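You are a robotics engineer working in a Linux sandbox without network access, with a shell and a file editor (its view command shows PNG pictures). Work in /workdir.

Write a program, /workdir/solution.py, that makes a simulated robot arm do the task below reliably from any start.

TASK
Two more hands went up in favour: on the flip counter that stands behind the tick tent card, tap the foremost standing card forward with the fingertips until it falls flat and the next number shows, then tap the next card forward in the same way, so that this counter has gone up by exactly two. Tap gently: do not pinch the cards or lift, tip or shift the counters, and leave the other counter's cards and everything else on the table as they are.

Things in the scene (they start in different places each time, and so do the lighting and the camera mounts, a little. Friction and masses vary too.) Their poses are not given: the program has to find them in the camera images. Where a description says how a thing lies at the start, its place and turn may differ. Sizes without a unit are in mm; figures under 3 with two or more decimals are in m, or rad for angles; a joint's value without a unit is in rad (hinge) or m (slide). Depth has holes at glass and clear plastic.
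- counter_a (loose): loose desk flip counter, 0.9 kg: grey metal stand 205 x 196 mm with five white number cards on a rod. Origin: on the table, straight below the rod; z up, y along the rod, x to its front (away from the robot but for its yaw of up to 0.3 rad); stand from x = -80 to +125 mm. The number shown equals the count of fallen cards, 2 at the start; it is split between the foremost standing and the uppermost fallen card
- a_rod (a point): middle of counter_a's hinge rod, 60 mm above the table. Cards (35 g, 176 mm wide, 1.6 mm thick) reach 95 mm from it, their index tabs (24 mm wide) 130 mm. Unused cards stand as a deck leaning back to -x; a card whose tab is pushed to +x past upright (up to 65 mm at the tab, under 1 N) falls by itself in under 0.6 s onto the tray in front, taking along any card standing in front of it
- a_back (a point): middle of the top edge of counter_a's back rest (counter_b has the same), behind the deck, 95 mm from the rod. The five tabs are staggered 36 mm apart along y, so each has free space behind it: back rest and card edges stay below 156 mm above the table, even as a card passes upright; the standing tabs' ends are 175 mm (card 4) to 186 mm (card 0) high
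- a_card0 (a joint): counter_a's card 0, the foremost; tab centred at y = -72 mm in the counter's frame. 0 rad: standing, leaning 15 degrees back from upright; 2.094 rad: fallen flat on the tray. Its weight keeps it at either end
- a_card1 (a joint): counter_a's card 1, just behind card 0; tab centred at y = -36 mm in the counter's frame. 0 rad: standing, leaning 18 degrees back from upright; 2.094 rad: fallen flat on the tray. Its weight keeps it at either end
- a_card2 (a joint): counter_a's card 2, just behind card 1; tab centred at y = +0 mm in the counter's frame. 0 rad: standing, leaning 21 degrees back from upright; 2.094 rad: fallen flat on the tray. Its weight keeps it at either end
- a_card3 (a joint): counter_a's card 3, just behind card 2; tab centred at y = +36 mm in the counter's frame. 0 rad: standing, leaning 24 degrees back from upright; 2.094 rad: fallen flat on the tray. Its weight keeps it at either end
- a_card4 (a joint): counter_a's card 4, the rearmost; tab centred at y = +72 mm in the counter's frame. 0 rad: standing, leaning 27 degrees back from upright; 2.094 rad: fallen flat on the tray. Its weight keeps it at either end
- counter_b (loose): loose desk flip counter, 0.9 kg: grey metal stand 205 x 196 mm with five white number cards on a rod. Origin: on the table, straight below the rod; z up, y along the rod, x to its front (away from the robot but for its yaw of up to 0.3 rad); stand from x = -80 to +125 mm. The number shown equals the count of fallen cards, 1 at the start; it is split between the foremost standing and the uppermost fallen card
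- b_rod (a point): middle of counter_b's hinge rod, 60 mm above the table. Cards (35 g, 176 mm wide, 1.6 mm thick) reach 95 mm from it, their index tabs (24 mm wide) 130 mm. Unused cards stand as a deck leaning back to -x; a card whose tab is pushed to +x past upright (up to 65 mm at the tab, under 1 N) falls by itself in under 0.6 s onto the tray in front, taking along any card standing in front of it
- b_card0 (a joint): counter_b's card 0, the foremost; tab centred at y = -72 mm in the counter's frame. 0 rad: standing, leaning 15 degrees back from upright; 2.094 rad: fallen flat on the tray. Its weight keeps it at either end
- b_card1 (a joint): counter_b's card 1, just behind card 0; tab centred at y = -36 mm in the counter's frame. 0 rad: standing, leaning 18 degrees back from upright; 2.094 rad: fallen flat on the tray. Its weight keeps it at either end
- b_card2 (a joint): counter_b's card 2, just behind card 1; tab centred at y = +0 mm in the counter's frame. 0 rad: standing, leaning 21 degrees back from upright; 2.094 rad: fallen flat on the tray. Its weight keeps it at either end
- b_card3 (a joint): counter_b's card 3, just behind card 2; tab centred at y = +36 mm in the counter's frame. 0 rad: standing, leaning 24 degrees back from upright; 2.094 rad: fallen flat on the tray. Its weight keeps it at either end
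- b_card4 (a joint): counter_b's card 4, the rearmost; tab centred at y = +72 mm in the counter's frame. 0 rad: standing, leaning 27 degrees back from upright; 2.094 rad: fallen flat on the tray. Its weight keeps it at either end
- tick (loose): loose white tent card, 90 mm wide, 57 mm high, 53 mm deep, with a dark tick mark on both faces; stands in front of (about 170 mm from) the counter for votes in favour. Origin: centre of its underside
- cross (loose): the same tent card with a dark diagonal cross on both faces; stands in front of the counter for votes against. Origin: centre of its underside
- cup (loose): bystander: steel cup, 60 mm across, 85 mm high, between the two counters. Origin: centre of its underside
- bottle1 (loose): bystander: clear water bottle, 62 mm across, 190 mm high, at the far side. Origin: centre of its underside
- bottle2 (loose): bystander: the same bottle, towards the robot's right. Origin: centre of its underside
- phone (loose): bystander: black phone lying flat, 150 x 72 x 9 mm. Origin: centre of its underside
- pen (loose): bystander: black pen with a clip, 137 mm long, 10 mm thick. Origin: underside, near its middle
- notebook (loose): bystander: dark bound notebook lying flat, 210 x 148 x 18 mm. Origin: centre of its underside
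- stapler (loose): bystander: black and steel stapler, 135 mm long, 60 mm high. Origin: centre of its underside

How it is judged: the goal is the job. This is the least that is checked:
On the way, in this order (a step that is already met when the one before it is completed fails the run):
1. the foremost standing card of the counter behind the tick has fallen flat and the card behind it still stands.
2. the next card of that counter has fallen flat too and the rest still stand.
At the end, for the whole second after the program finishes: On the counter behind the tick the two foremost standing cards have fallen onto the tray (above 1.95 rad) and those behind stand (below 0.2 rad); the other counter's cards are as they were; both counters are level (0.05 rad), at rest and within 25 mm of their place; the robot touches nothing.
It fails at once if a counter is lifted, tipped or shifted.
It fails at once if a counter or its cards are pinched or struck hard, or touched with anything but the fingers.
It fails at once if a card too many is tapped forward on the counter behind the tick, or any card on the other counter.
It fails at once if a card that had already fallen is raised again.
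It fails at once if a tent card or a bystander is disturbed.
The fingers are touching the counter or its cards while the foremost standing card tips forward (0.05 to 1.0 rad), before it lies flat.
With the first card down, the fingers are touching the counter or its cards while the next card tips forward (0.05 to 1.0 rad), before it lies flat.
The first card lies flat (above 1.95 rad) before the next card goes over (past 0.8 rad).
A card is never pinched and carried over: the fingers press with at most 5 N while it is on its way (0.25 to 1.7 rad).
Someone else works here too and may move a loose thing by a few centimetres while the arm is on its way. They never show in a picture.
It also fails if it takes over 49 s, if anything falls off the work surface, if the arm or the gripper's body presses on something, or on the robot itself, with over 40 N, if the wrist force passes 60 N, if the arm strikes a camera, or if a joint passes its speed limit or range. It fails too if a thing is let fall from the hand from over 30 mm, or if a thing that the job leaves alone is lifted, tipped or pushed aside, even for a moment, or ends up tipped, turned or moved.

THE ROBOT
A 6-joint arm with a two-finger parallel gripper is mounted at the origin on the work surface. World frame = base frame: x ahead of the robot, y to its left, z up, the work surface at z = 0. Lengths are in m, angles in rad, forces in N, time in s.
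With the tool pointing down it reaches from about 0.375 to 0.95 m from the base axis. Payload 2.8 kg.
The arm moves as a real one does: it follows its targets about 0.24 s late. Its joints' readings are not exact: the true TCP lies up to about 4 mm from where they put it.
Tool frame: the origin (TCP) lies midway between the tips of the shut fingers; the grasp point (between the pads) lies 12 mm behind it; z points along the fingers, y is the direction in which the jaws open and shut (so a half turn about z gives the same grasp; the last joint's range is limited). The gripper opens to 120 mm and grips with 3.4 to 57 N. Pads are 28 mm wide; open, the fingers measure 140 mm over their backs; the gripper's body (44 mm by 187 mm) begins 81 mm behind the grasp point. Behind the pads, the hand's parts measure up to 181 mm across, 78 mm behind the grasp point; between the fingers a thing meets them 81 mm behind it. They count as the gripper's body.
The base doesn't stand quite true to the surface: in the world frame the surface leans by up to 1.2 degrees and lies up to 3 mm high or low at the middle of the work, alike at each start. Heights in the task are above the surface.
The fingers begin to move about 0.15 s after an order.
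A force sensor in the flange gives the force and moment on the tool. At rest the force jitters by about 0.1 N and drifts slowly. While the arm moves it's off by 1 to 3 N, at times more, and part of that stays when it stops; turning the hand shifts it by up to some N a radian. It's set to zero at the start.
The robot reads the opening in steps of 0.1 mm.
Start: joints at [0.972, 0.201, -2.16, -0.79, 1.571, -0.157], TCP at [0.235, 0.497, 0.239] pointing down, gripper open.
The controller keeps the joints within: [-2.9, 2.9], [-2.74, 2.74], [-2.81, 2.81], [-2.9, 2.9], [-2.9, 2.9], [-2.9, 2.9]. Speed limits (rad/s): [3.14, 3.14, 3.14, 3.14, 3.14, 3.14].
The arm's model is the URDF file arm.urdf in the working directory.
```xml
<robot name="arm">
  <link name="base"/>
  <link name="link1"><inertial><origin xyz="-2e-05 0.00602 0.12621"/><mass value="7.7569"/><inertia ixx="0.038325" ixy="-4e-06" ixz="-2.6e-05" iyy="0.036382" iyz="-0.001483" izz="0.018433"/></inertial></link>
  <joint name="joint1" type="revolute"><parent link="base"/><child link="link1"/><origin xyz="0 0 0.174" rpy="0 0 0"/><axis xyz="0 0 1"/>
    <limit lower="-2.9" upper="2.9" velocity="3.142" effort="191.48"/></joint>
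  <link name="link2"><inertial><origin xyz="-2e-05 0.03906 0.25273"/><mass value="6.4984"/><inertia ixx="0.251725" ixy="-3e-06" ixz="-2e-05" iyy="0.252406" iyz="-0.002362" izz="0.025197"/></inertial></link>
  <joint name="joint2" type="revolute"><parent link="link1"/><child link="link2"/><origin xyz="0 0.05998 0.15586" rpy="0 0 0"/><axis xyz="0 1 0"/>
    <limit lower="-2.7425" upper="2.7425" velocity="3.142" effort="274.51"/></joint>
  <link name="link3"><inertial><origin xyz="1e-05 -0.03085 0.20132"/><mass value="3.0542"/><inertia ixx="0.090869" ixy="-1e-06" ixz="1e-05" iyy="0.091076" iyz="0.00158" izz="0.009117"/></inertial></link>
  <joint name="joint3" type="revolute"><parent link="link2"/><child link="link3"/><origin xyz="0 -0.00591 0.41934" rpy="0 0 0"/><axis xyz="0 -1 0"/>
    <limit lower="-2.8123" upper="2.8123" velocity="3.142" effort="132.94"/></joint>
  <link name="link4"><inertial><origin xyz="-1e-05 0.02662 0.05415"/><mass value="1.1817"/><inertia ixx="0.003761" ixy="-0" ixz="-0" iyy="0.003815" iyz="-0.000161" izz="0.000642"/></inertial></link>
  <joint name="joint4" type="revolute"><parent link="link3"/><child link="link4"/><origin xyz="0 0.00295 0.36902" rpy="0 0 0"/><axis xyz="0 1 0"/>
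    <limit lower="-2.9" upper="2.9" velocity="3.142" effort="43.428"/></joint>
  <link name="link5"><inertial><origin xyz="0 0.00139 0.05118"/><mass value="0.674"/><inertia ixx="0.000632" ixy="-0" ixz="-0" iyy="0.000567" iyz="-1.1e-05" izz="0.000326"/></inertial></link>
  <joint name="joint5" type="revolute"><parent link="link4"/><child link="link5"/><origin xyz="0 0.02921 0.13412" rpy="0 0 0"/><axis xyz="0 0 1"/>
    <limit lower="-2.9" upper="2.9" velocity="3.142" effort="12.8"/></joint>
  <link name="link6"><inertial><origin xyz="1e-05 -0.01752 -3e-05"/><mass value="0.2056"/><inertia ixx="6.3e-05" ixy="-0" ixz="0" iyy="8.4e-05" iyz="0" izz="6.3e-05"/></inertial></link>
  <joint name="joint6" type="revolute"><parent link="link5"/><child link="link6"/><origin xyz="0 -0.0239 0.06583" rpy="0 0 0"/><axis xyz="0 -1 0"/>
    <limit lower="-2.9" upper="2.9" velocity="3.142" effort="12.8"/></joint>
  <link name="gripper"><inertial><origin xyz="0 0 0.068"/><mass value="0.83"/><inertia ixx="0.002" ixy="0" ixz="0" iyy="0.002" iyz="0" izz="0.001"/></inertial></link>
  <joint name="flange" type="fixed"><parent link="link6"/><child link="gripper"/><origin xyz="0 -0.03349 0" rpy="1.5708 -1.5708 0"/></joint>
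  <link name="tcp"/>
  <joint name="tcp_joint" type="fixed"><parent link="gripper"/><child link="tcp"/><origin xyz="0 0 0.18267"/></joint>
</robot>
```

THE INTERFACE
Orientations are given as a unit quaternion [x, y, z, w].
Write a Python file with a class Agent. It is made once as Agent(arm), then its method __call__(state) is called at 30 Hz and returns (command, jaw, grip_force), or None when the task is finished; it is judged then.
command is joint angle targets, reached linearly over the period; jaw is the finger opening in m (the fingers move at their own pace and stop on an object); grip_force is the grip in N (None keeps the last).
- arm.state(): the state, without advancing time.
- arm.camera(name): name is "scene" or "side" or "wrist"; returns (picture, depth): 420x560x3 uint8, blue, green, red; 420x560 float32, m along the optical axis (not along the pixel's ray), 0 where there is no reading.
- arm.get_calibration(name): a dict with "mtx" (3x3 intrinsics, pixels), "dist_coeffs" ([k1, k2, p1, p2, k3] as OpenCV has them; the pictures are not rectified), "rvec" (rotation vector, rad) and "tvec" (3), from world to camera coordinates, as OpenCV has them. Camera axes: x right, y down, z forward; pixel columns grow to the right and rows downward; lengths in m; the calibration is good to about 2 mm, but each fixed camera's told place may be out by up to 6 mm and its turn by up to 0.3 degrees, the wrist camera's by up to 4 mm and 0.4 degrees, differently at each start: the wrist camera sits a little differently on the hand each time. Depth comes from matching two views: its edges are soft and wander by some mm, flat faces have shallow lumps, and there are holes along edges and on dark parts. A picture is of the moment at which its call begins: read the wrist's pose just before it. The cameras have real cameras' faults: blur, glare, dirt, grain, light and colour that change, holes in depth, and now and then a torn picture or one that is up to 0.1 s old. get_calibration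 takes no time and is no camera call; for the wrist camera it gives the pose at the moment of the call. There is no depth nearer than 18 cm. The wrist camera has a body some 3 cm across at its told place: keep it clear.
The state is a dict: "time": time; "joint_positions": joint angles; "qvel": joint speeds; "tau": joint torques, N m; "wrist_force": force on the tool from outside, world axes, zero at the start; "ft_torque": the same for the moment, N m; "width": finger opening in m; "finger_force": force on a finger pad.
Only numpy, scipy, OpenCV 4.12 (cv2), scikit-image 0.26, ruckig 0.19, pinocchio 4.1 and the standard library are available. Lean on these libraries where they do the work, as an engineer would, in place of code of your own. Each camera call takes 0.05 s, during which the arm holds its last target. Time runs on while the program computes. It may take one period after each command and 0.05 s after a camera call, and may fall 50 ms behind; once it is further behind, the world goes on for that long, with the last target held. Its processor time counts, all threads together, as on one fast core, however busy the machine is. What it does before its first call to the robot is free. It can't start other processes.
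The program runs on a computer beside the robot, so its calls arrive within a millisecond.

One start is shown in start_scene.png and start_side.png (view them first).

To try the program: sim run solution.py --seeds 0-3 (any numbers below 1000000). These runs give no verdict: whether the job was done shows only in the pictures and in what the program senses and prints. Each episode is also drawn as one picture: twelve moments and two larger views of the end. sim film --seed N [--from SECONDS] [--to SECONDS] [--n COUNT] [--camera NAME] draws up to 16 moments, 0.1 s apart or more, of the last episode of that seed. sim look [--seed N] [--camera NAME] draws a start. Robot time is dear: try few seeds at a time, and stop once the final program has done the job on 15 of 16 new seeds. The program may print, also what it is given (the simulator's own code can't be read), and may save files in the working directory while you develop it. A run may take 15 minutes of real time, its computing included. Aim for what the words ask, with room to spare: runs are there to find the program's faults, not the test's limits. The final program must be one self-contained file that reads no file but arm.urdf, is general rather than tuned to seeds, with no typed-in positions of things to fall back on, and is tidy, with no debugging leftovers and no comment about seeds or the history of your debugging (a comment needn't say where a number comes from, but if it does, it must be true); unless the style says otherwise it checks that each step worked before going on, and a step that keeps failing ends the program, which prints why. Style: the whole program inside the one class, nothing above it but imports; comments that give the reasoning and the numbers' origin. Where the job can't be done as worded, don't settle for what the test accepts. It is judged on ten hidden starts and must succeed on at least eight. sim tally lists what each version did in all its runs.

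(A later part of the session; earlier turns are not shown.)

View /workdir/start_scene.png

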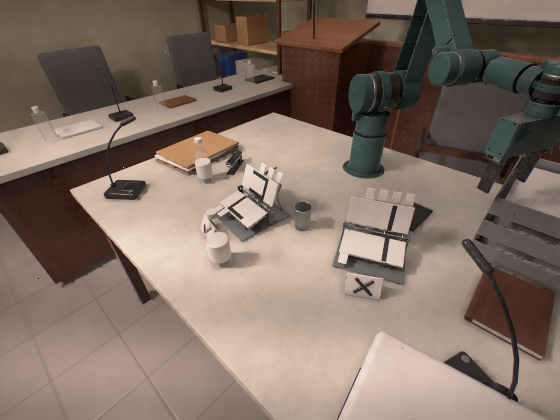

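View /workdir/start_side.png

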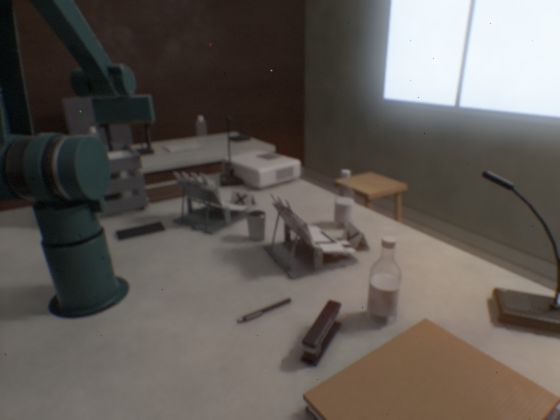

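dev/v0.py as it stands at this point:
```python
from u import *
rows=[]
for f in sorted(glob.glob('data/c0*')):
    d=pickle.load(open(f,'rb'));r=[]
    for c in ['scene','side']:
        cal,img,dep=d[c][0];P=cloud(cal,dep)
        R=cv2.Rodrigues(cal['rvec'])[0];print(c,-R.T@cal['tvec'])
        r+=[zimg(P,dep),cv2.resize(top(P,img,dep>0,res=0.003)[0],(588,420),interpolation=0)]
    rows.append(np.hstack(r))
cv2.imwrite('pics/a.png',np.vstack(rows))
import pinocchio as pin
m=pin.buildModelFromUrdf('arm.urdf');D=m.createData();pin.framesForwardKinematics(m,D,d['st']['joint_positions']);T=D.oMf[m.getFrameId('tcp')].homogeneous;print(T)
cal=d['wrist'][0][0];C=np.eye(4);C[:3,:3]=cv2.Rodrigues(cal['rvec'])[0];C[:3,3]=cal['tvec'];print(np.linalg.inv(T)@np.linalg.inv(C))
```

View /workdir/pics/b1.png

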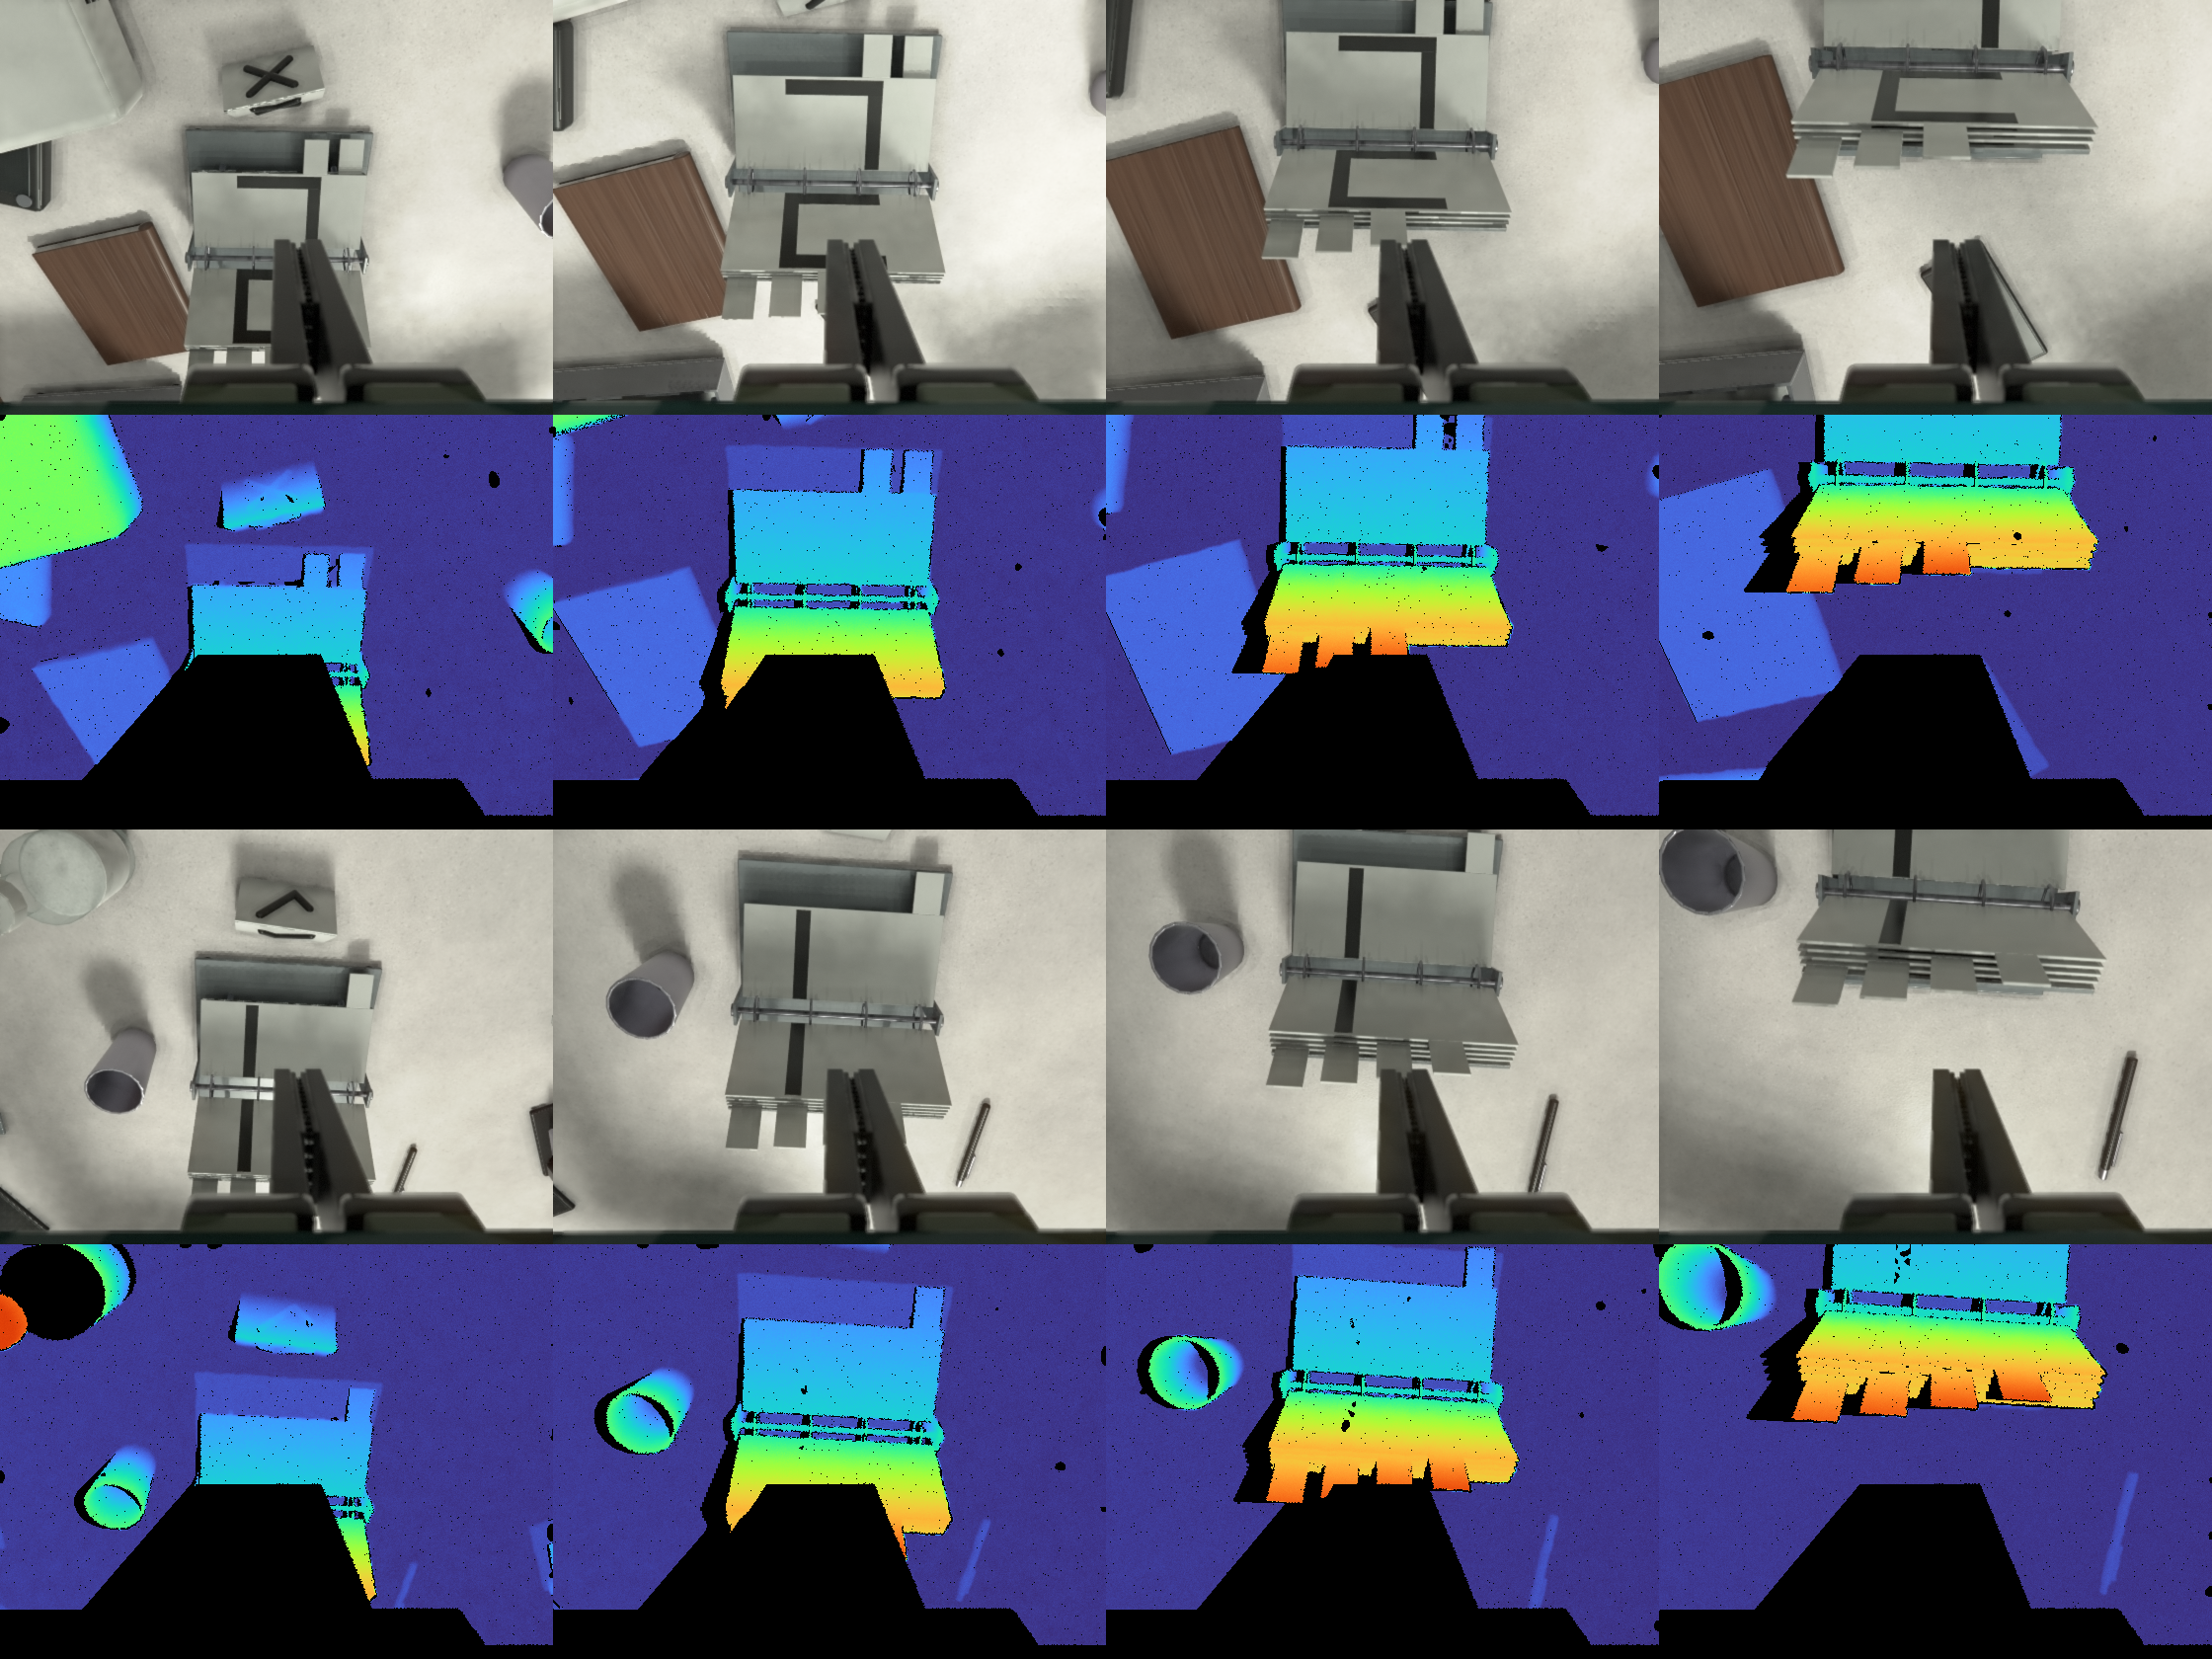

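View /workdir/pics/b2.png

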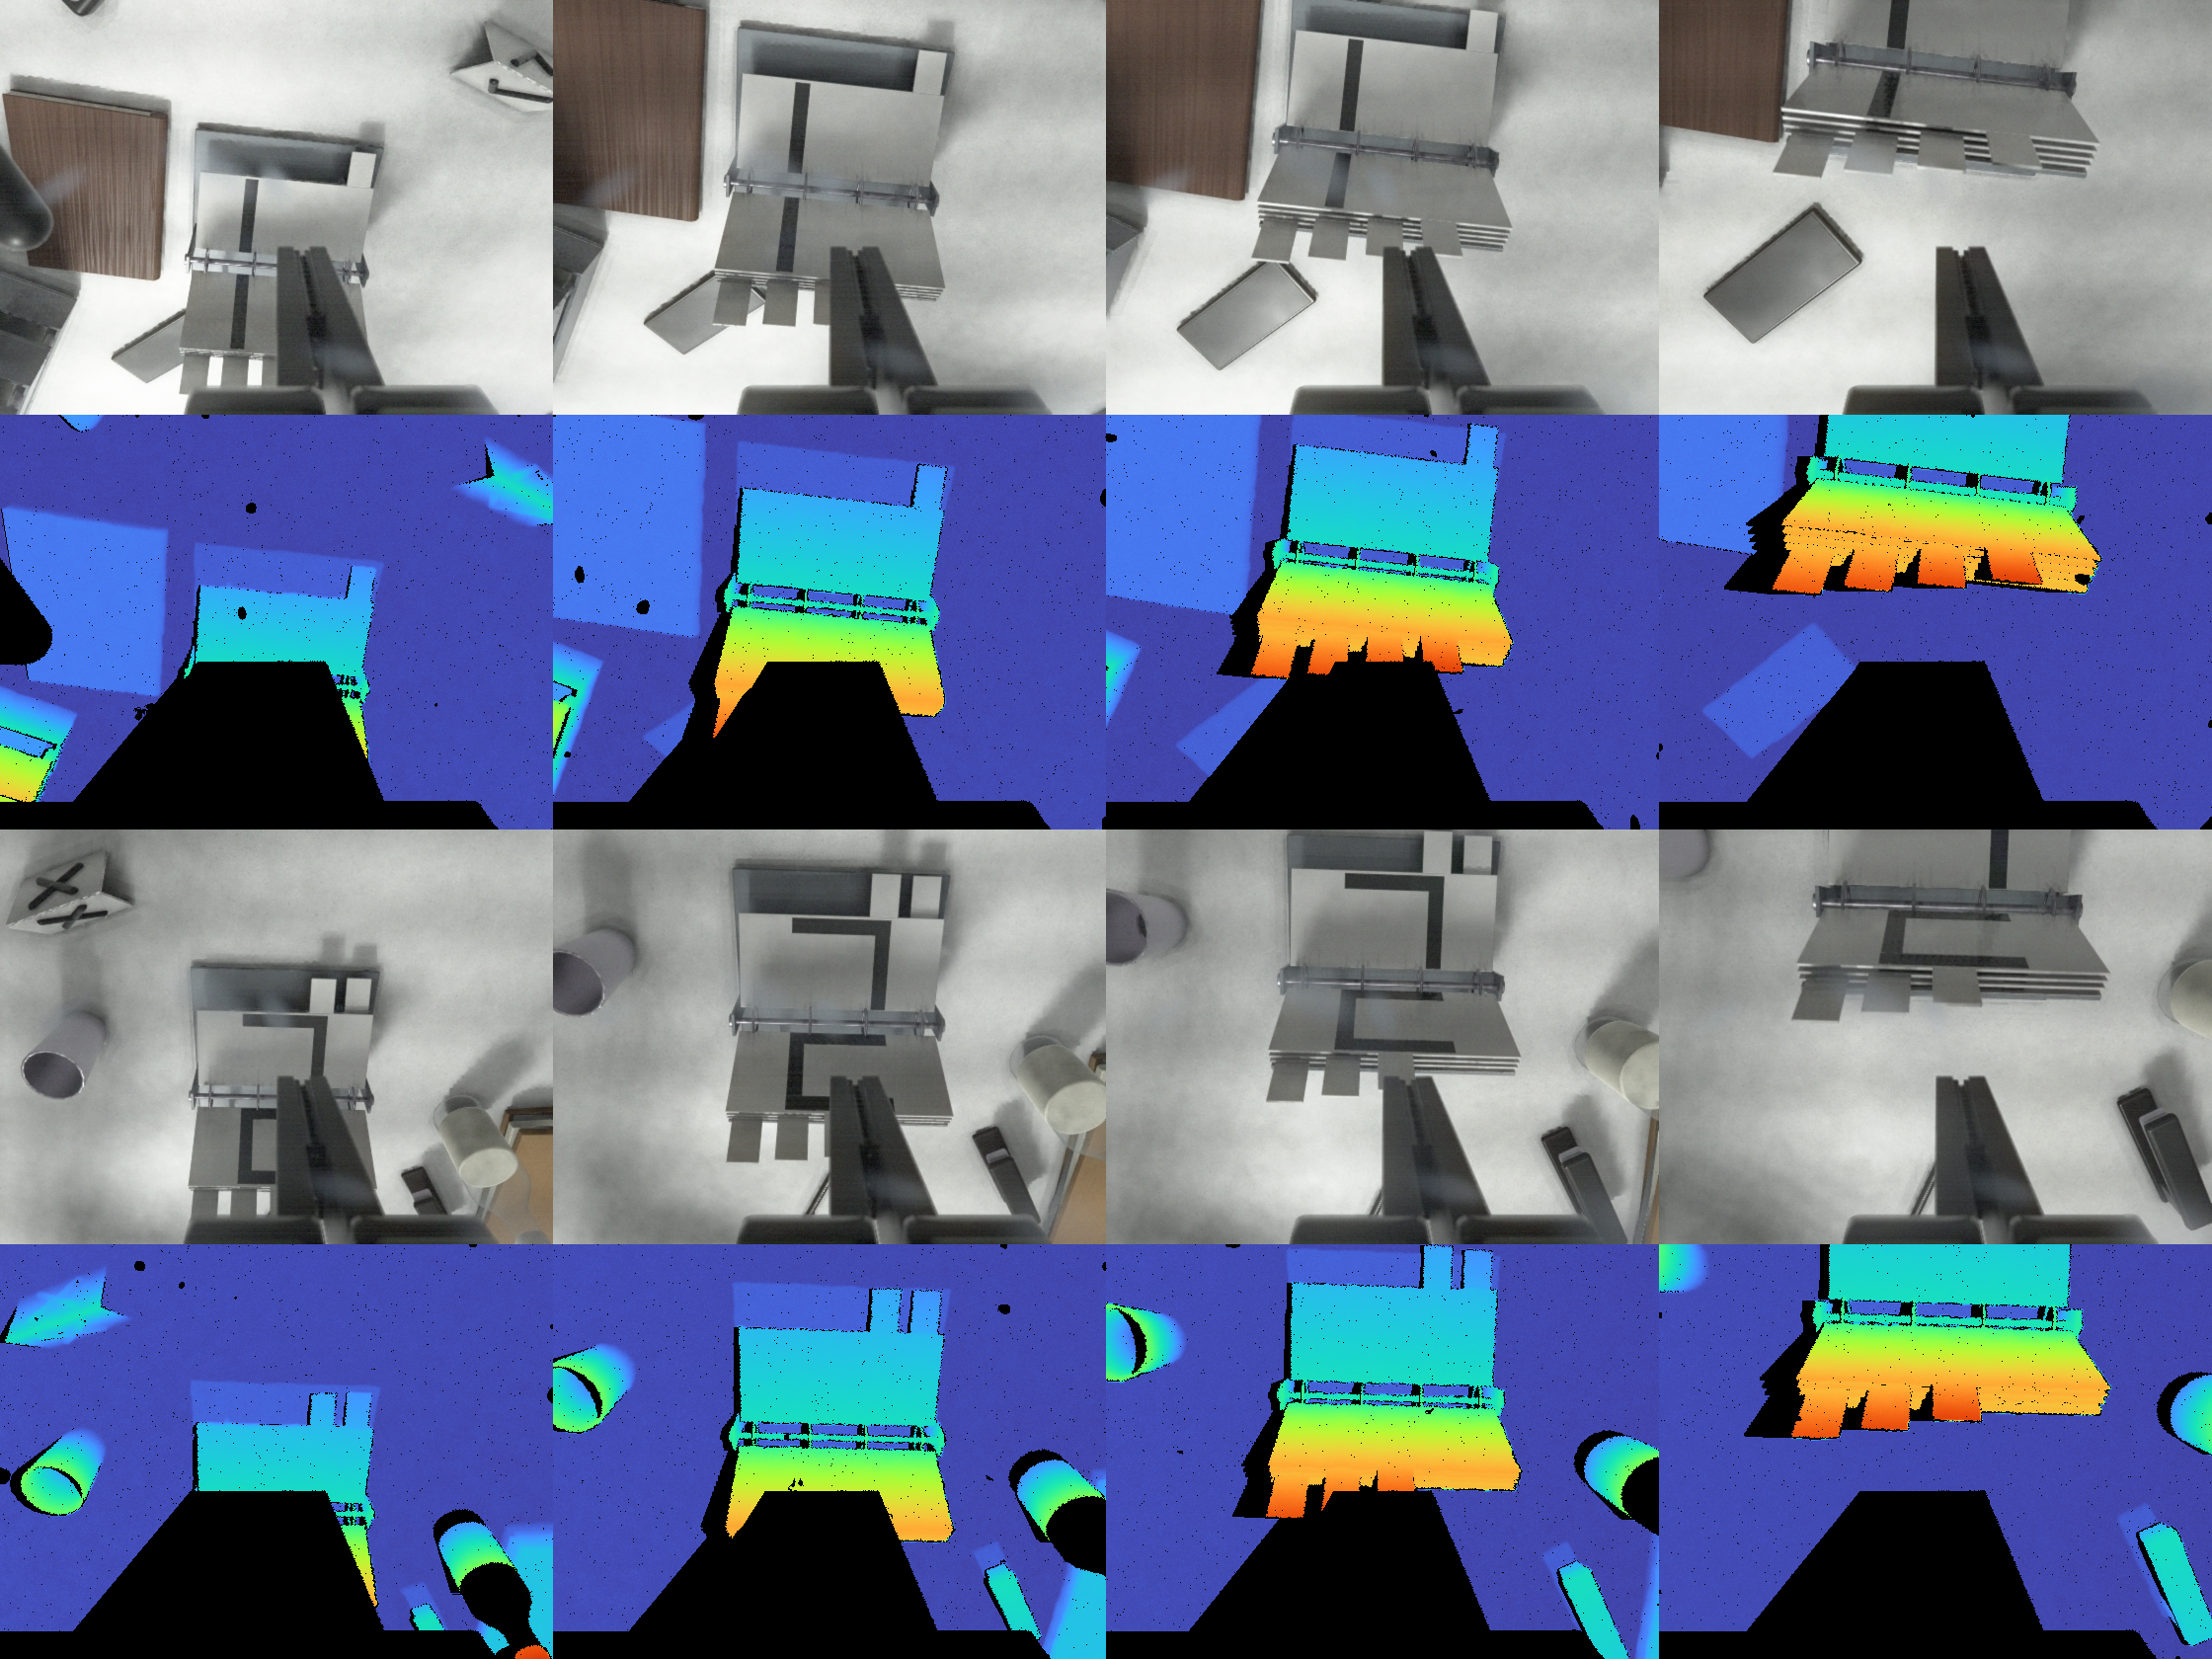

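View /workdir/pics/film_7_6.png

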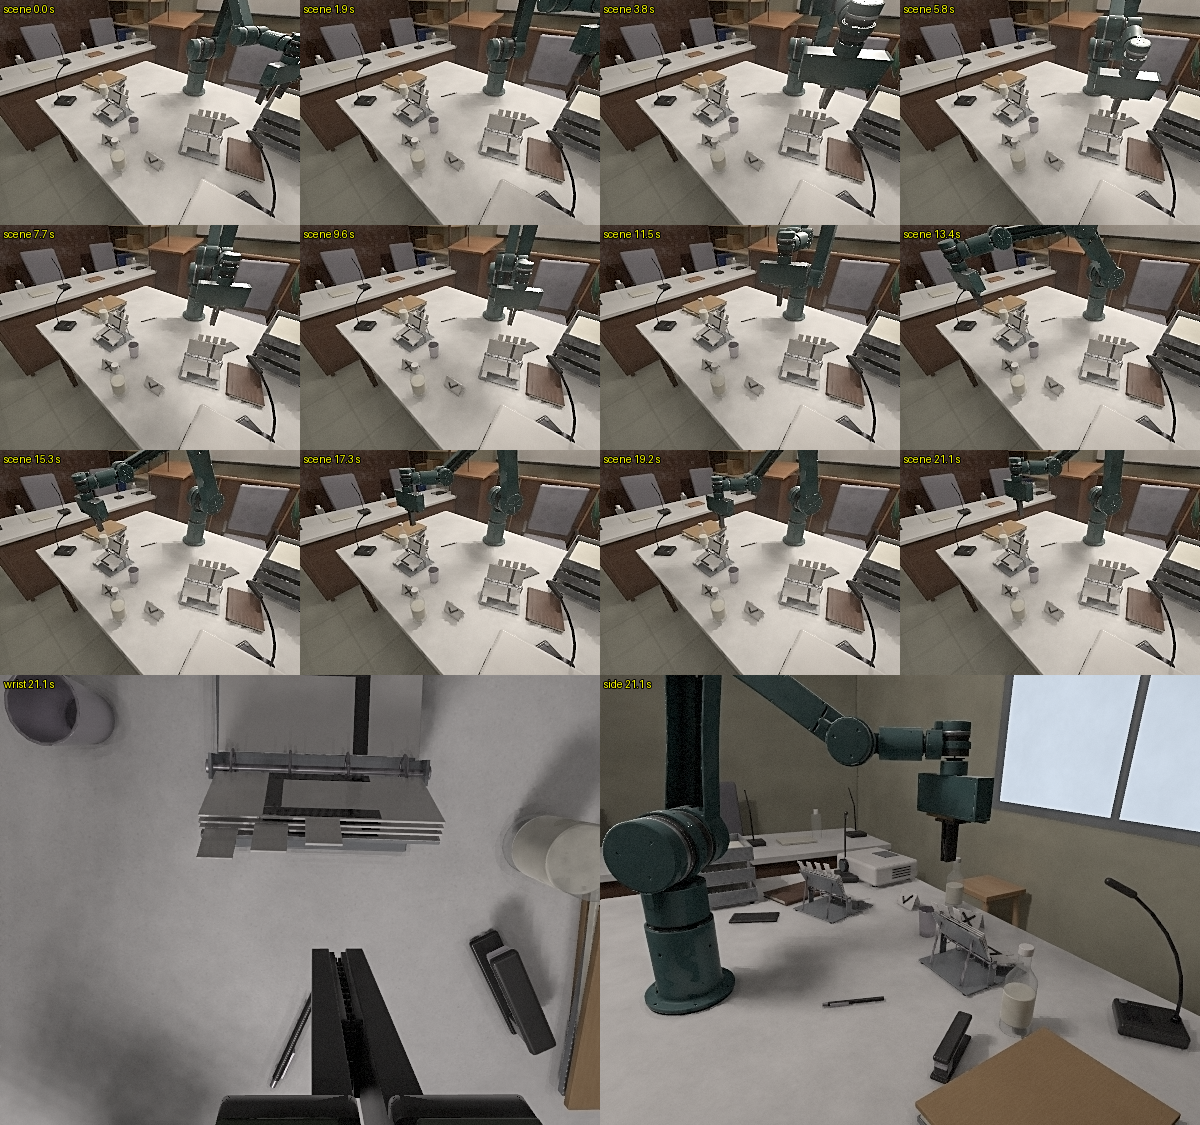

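```bash
cd /workdir; rm pics/look*; for s in $(seq 10 29); do sim look --seed $s | awk '{print $2}'; done > /tmp/l.txt; python -c "
import cv2,numpy as np
I=[cv2.resize(cv2.imread(f.strip())[110:380,100:480],None,fx=1.15,fy=1.15) for f in open('/tmp/l.txt')]
for i,m in enumerate(I): cv2.putText(m,str(i+10),(5,20),0,0.7,(0,255,255),2)
cv2.imwrite('pics/a.png',np.vstack([np.hstack(I[i:i+5]) for i in range(0,20,5)]))"
```

View /workdir/pics/a.png

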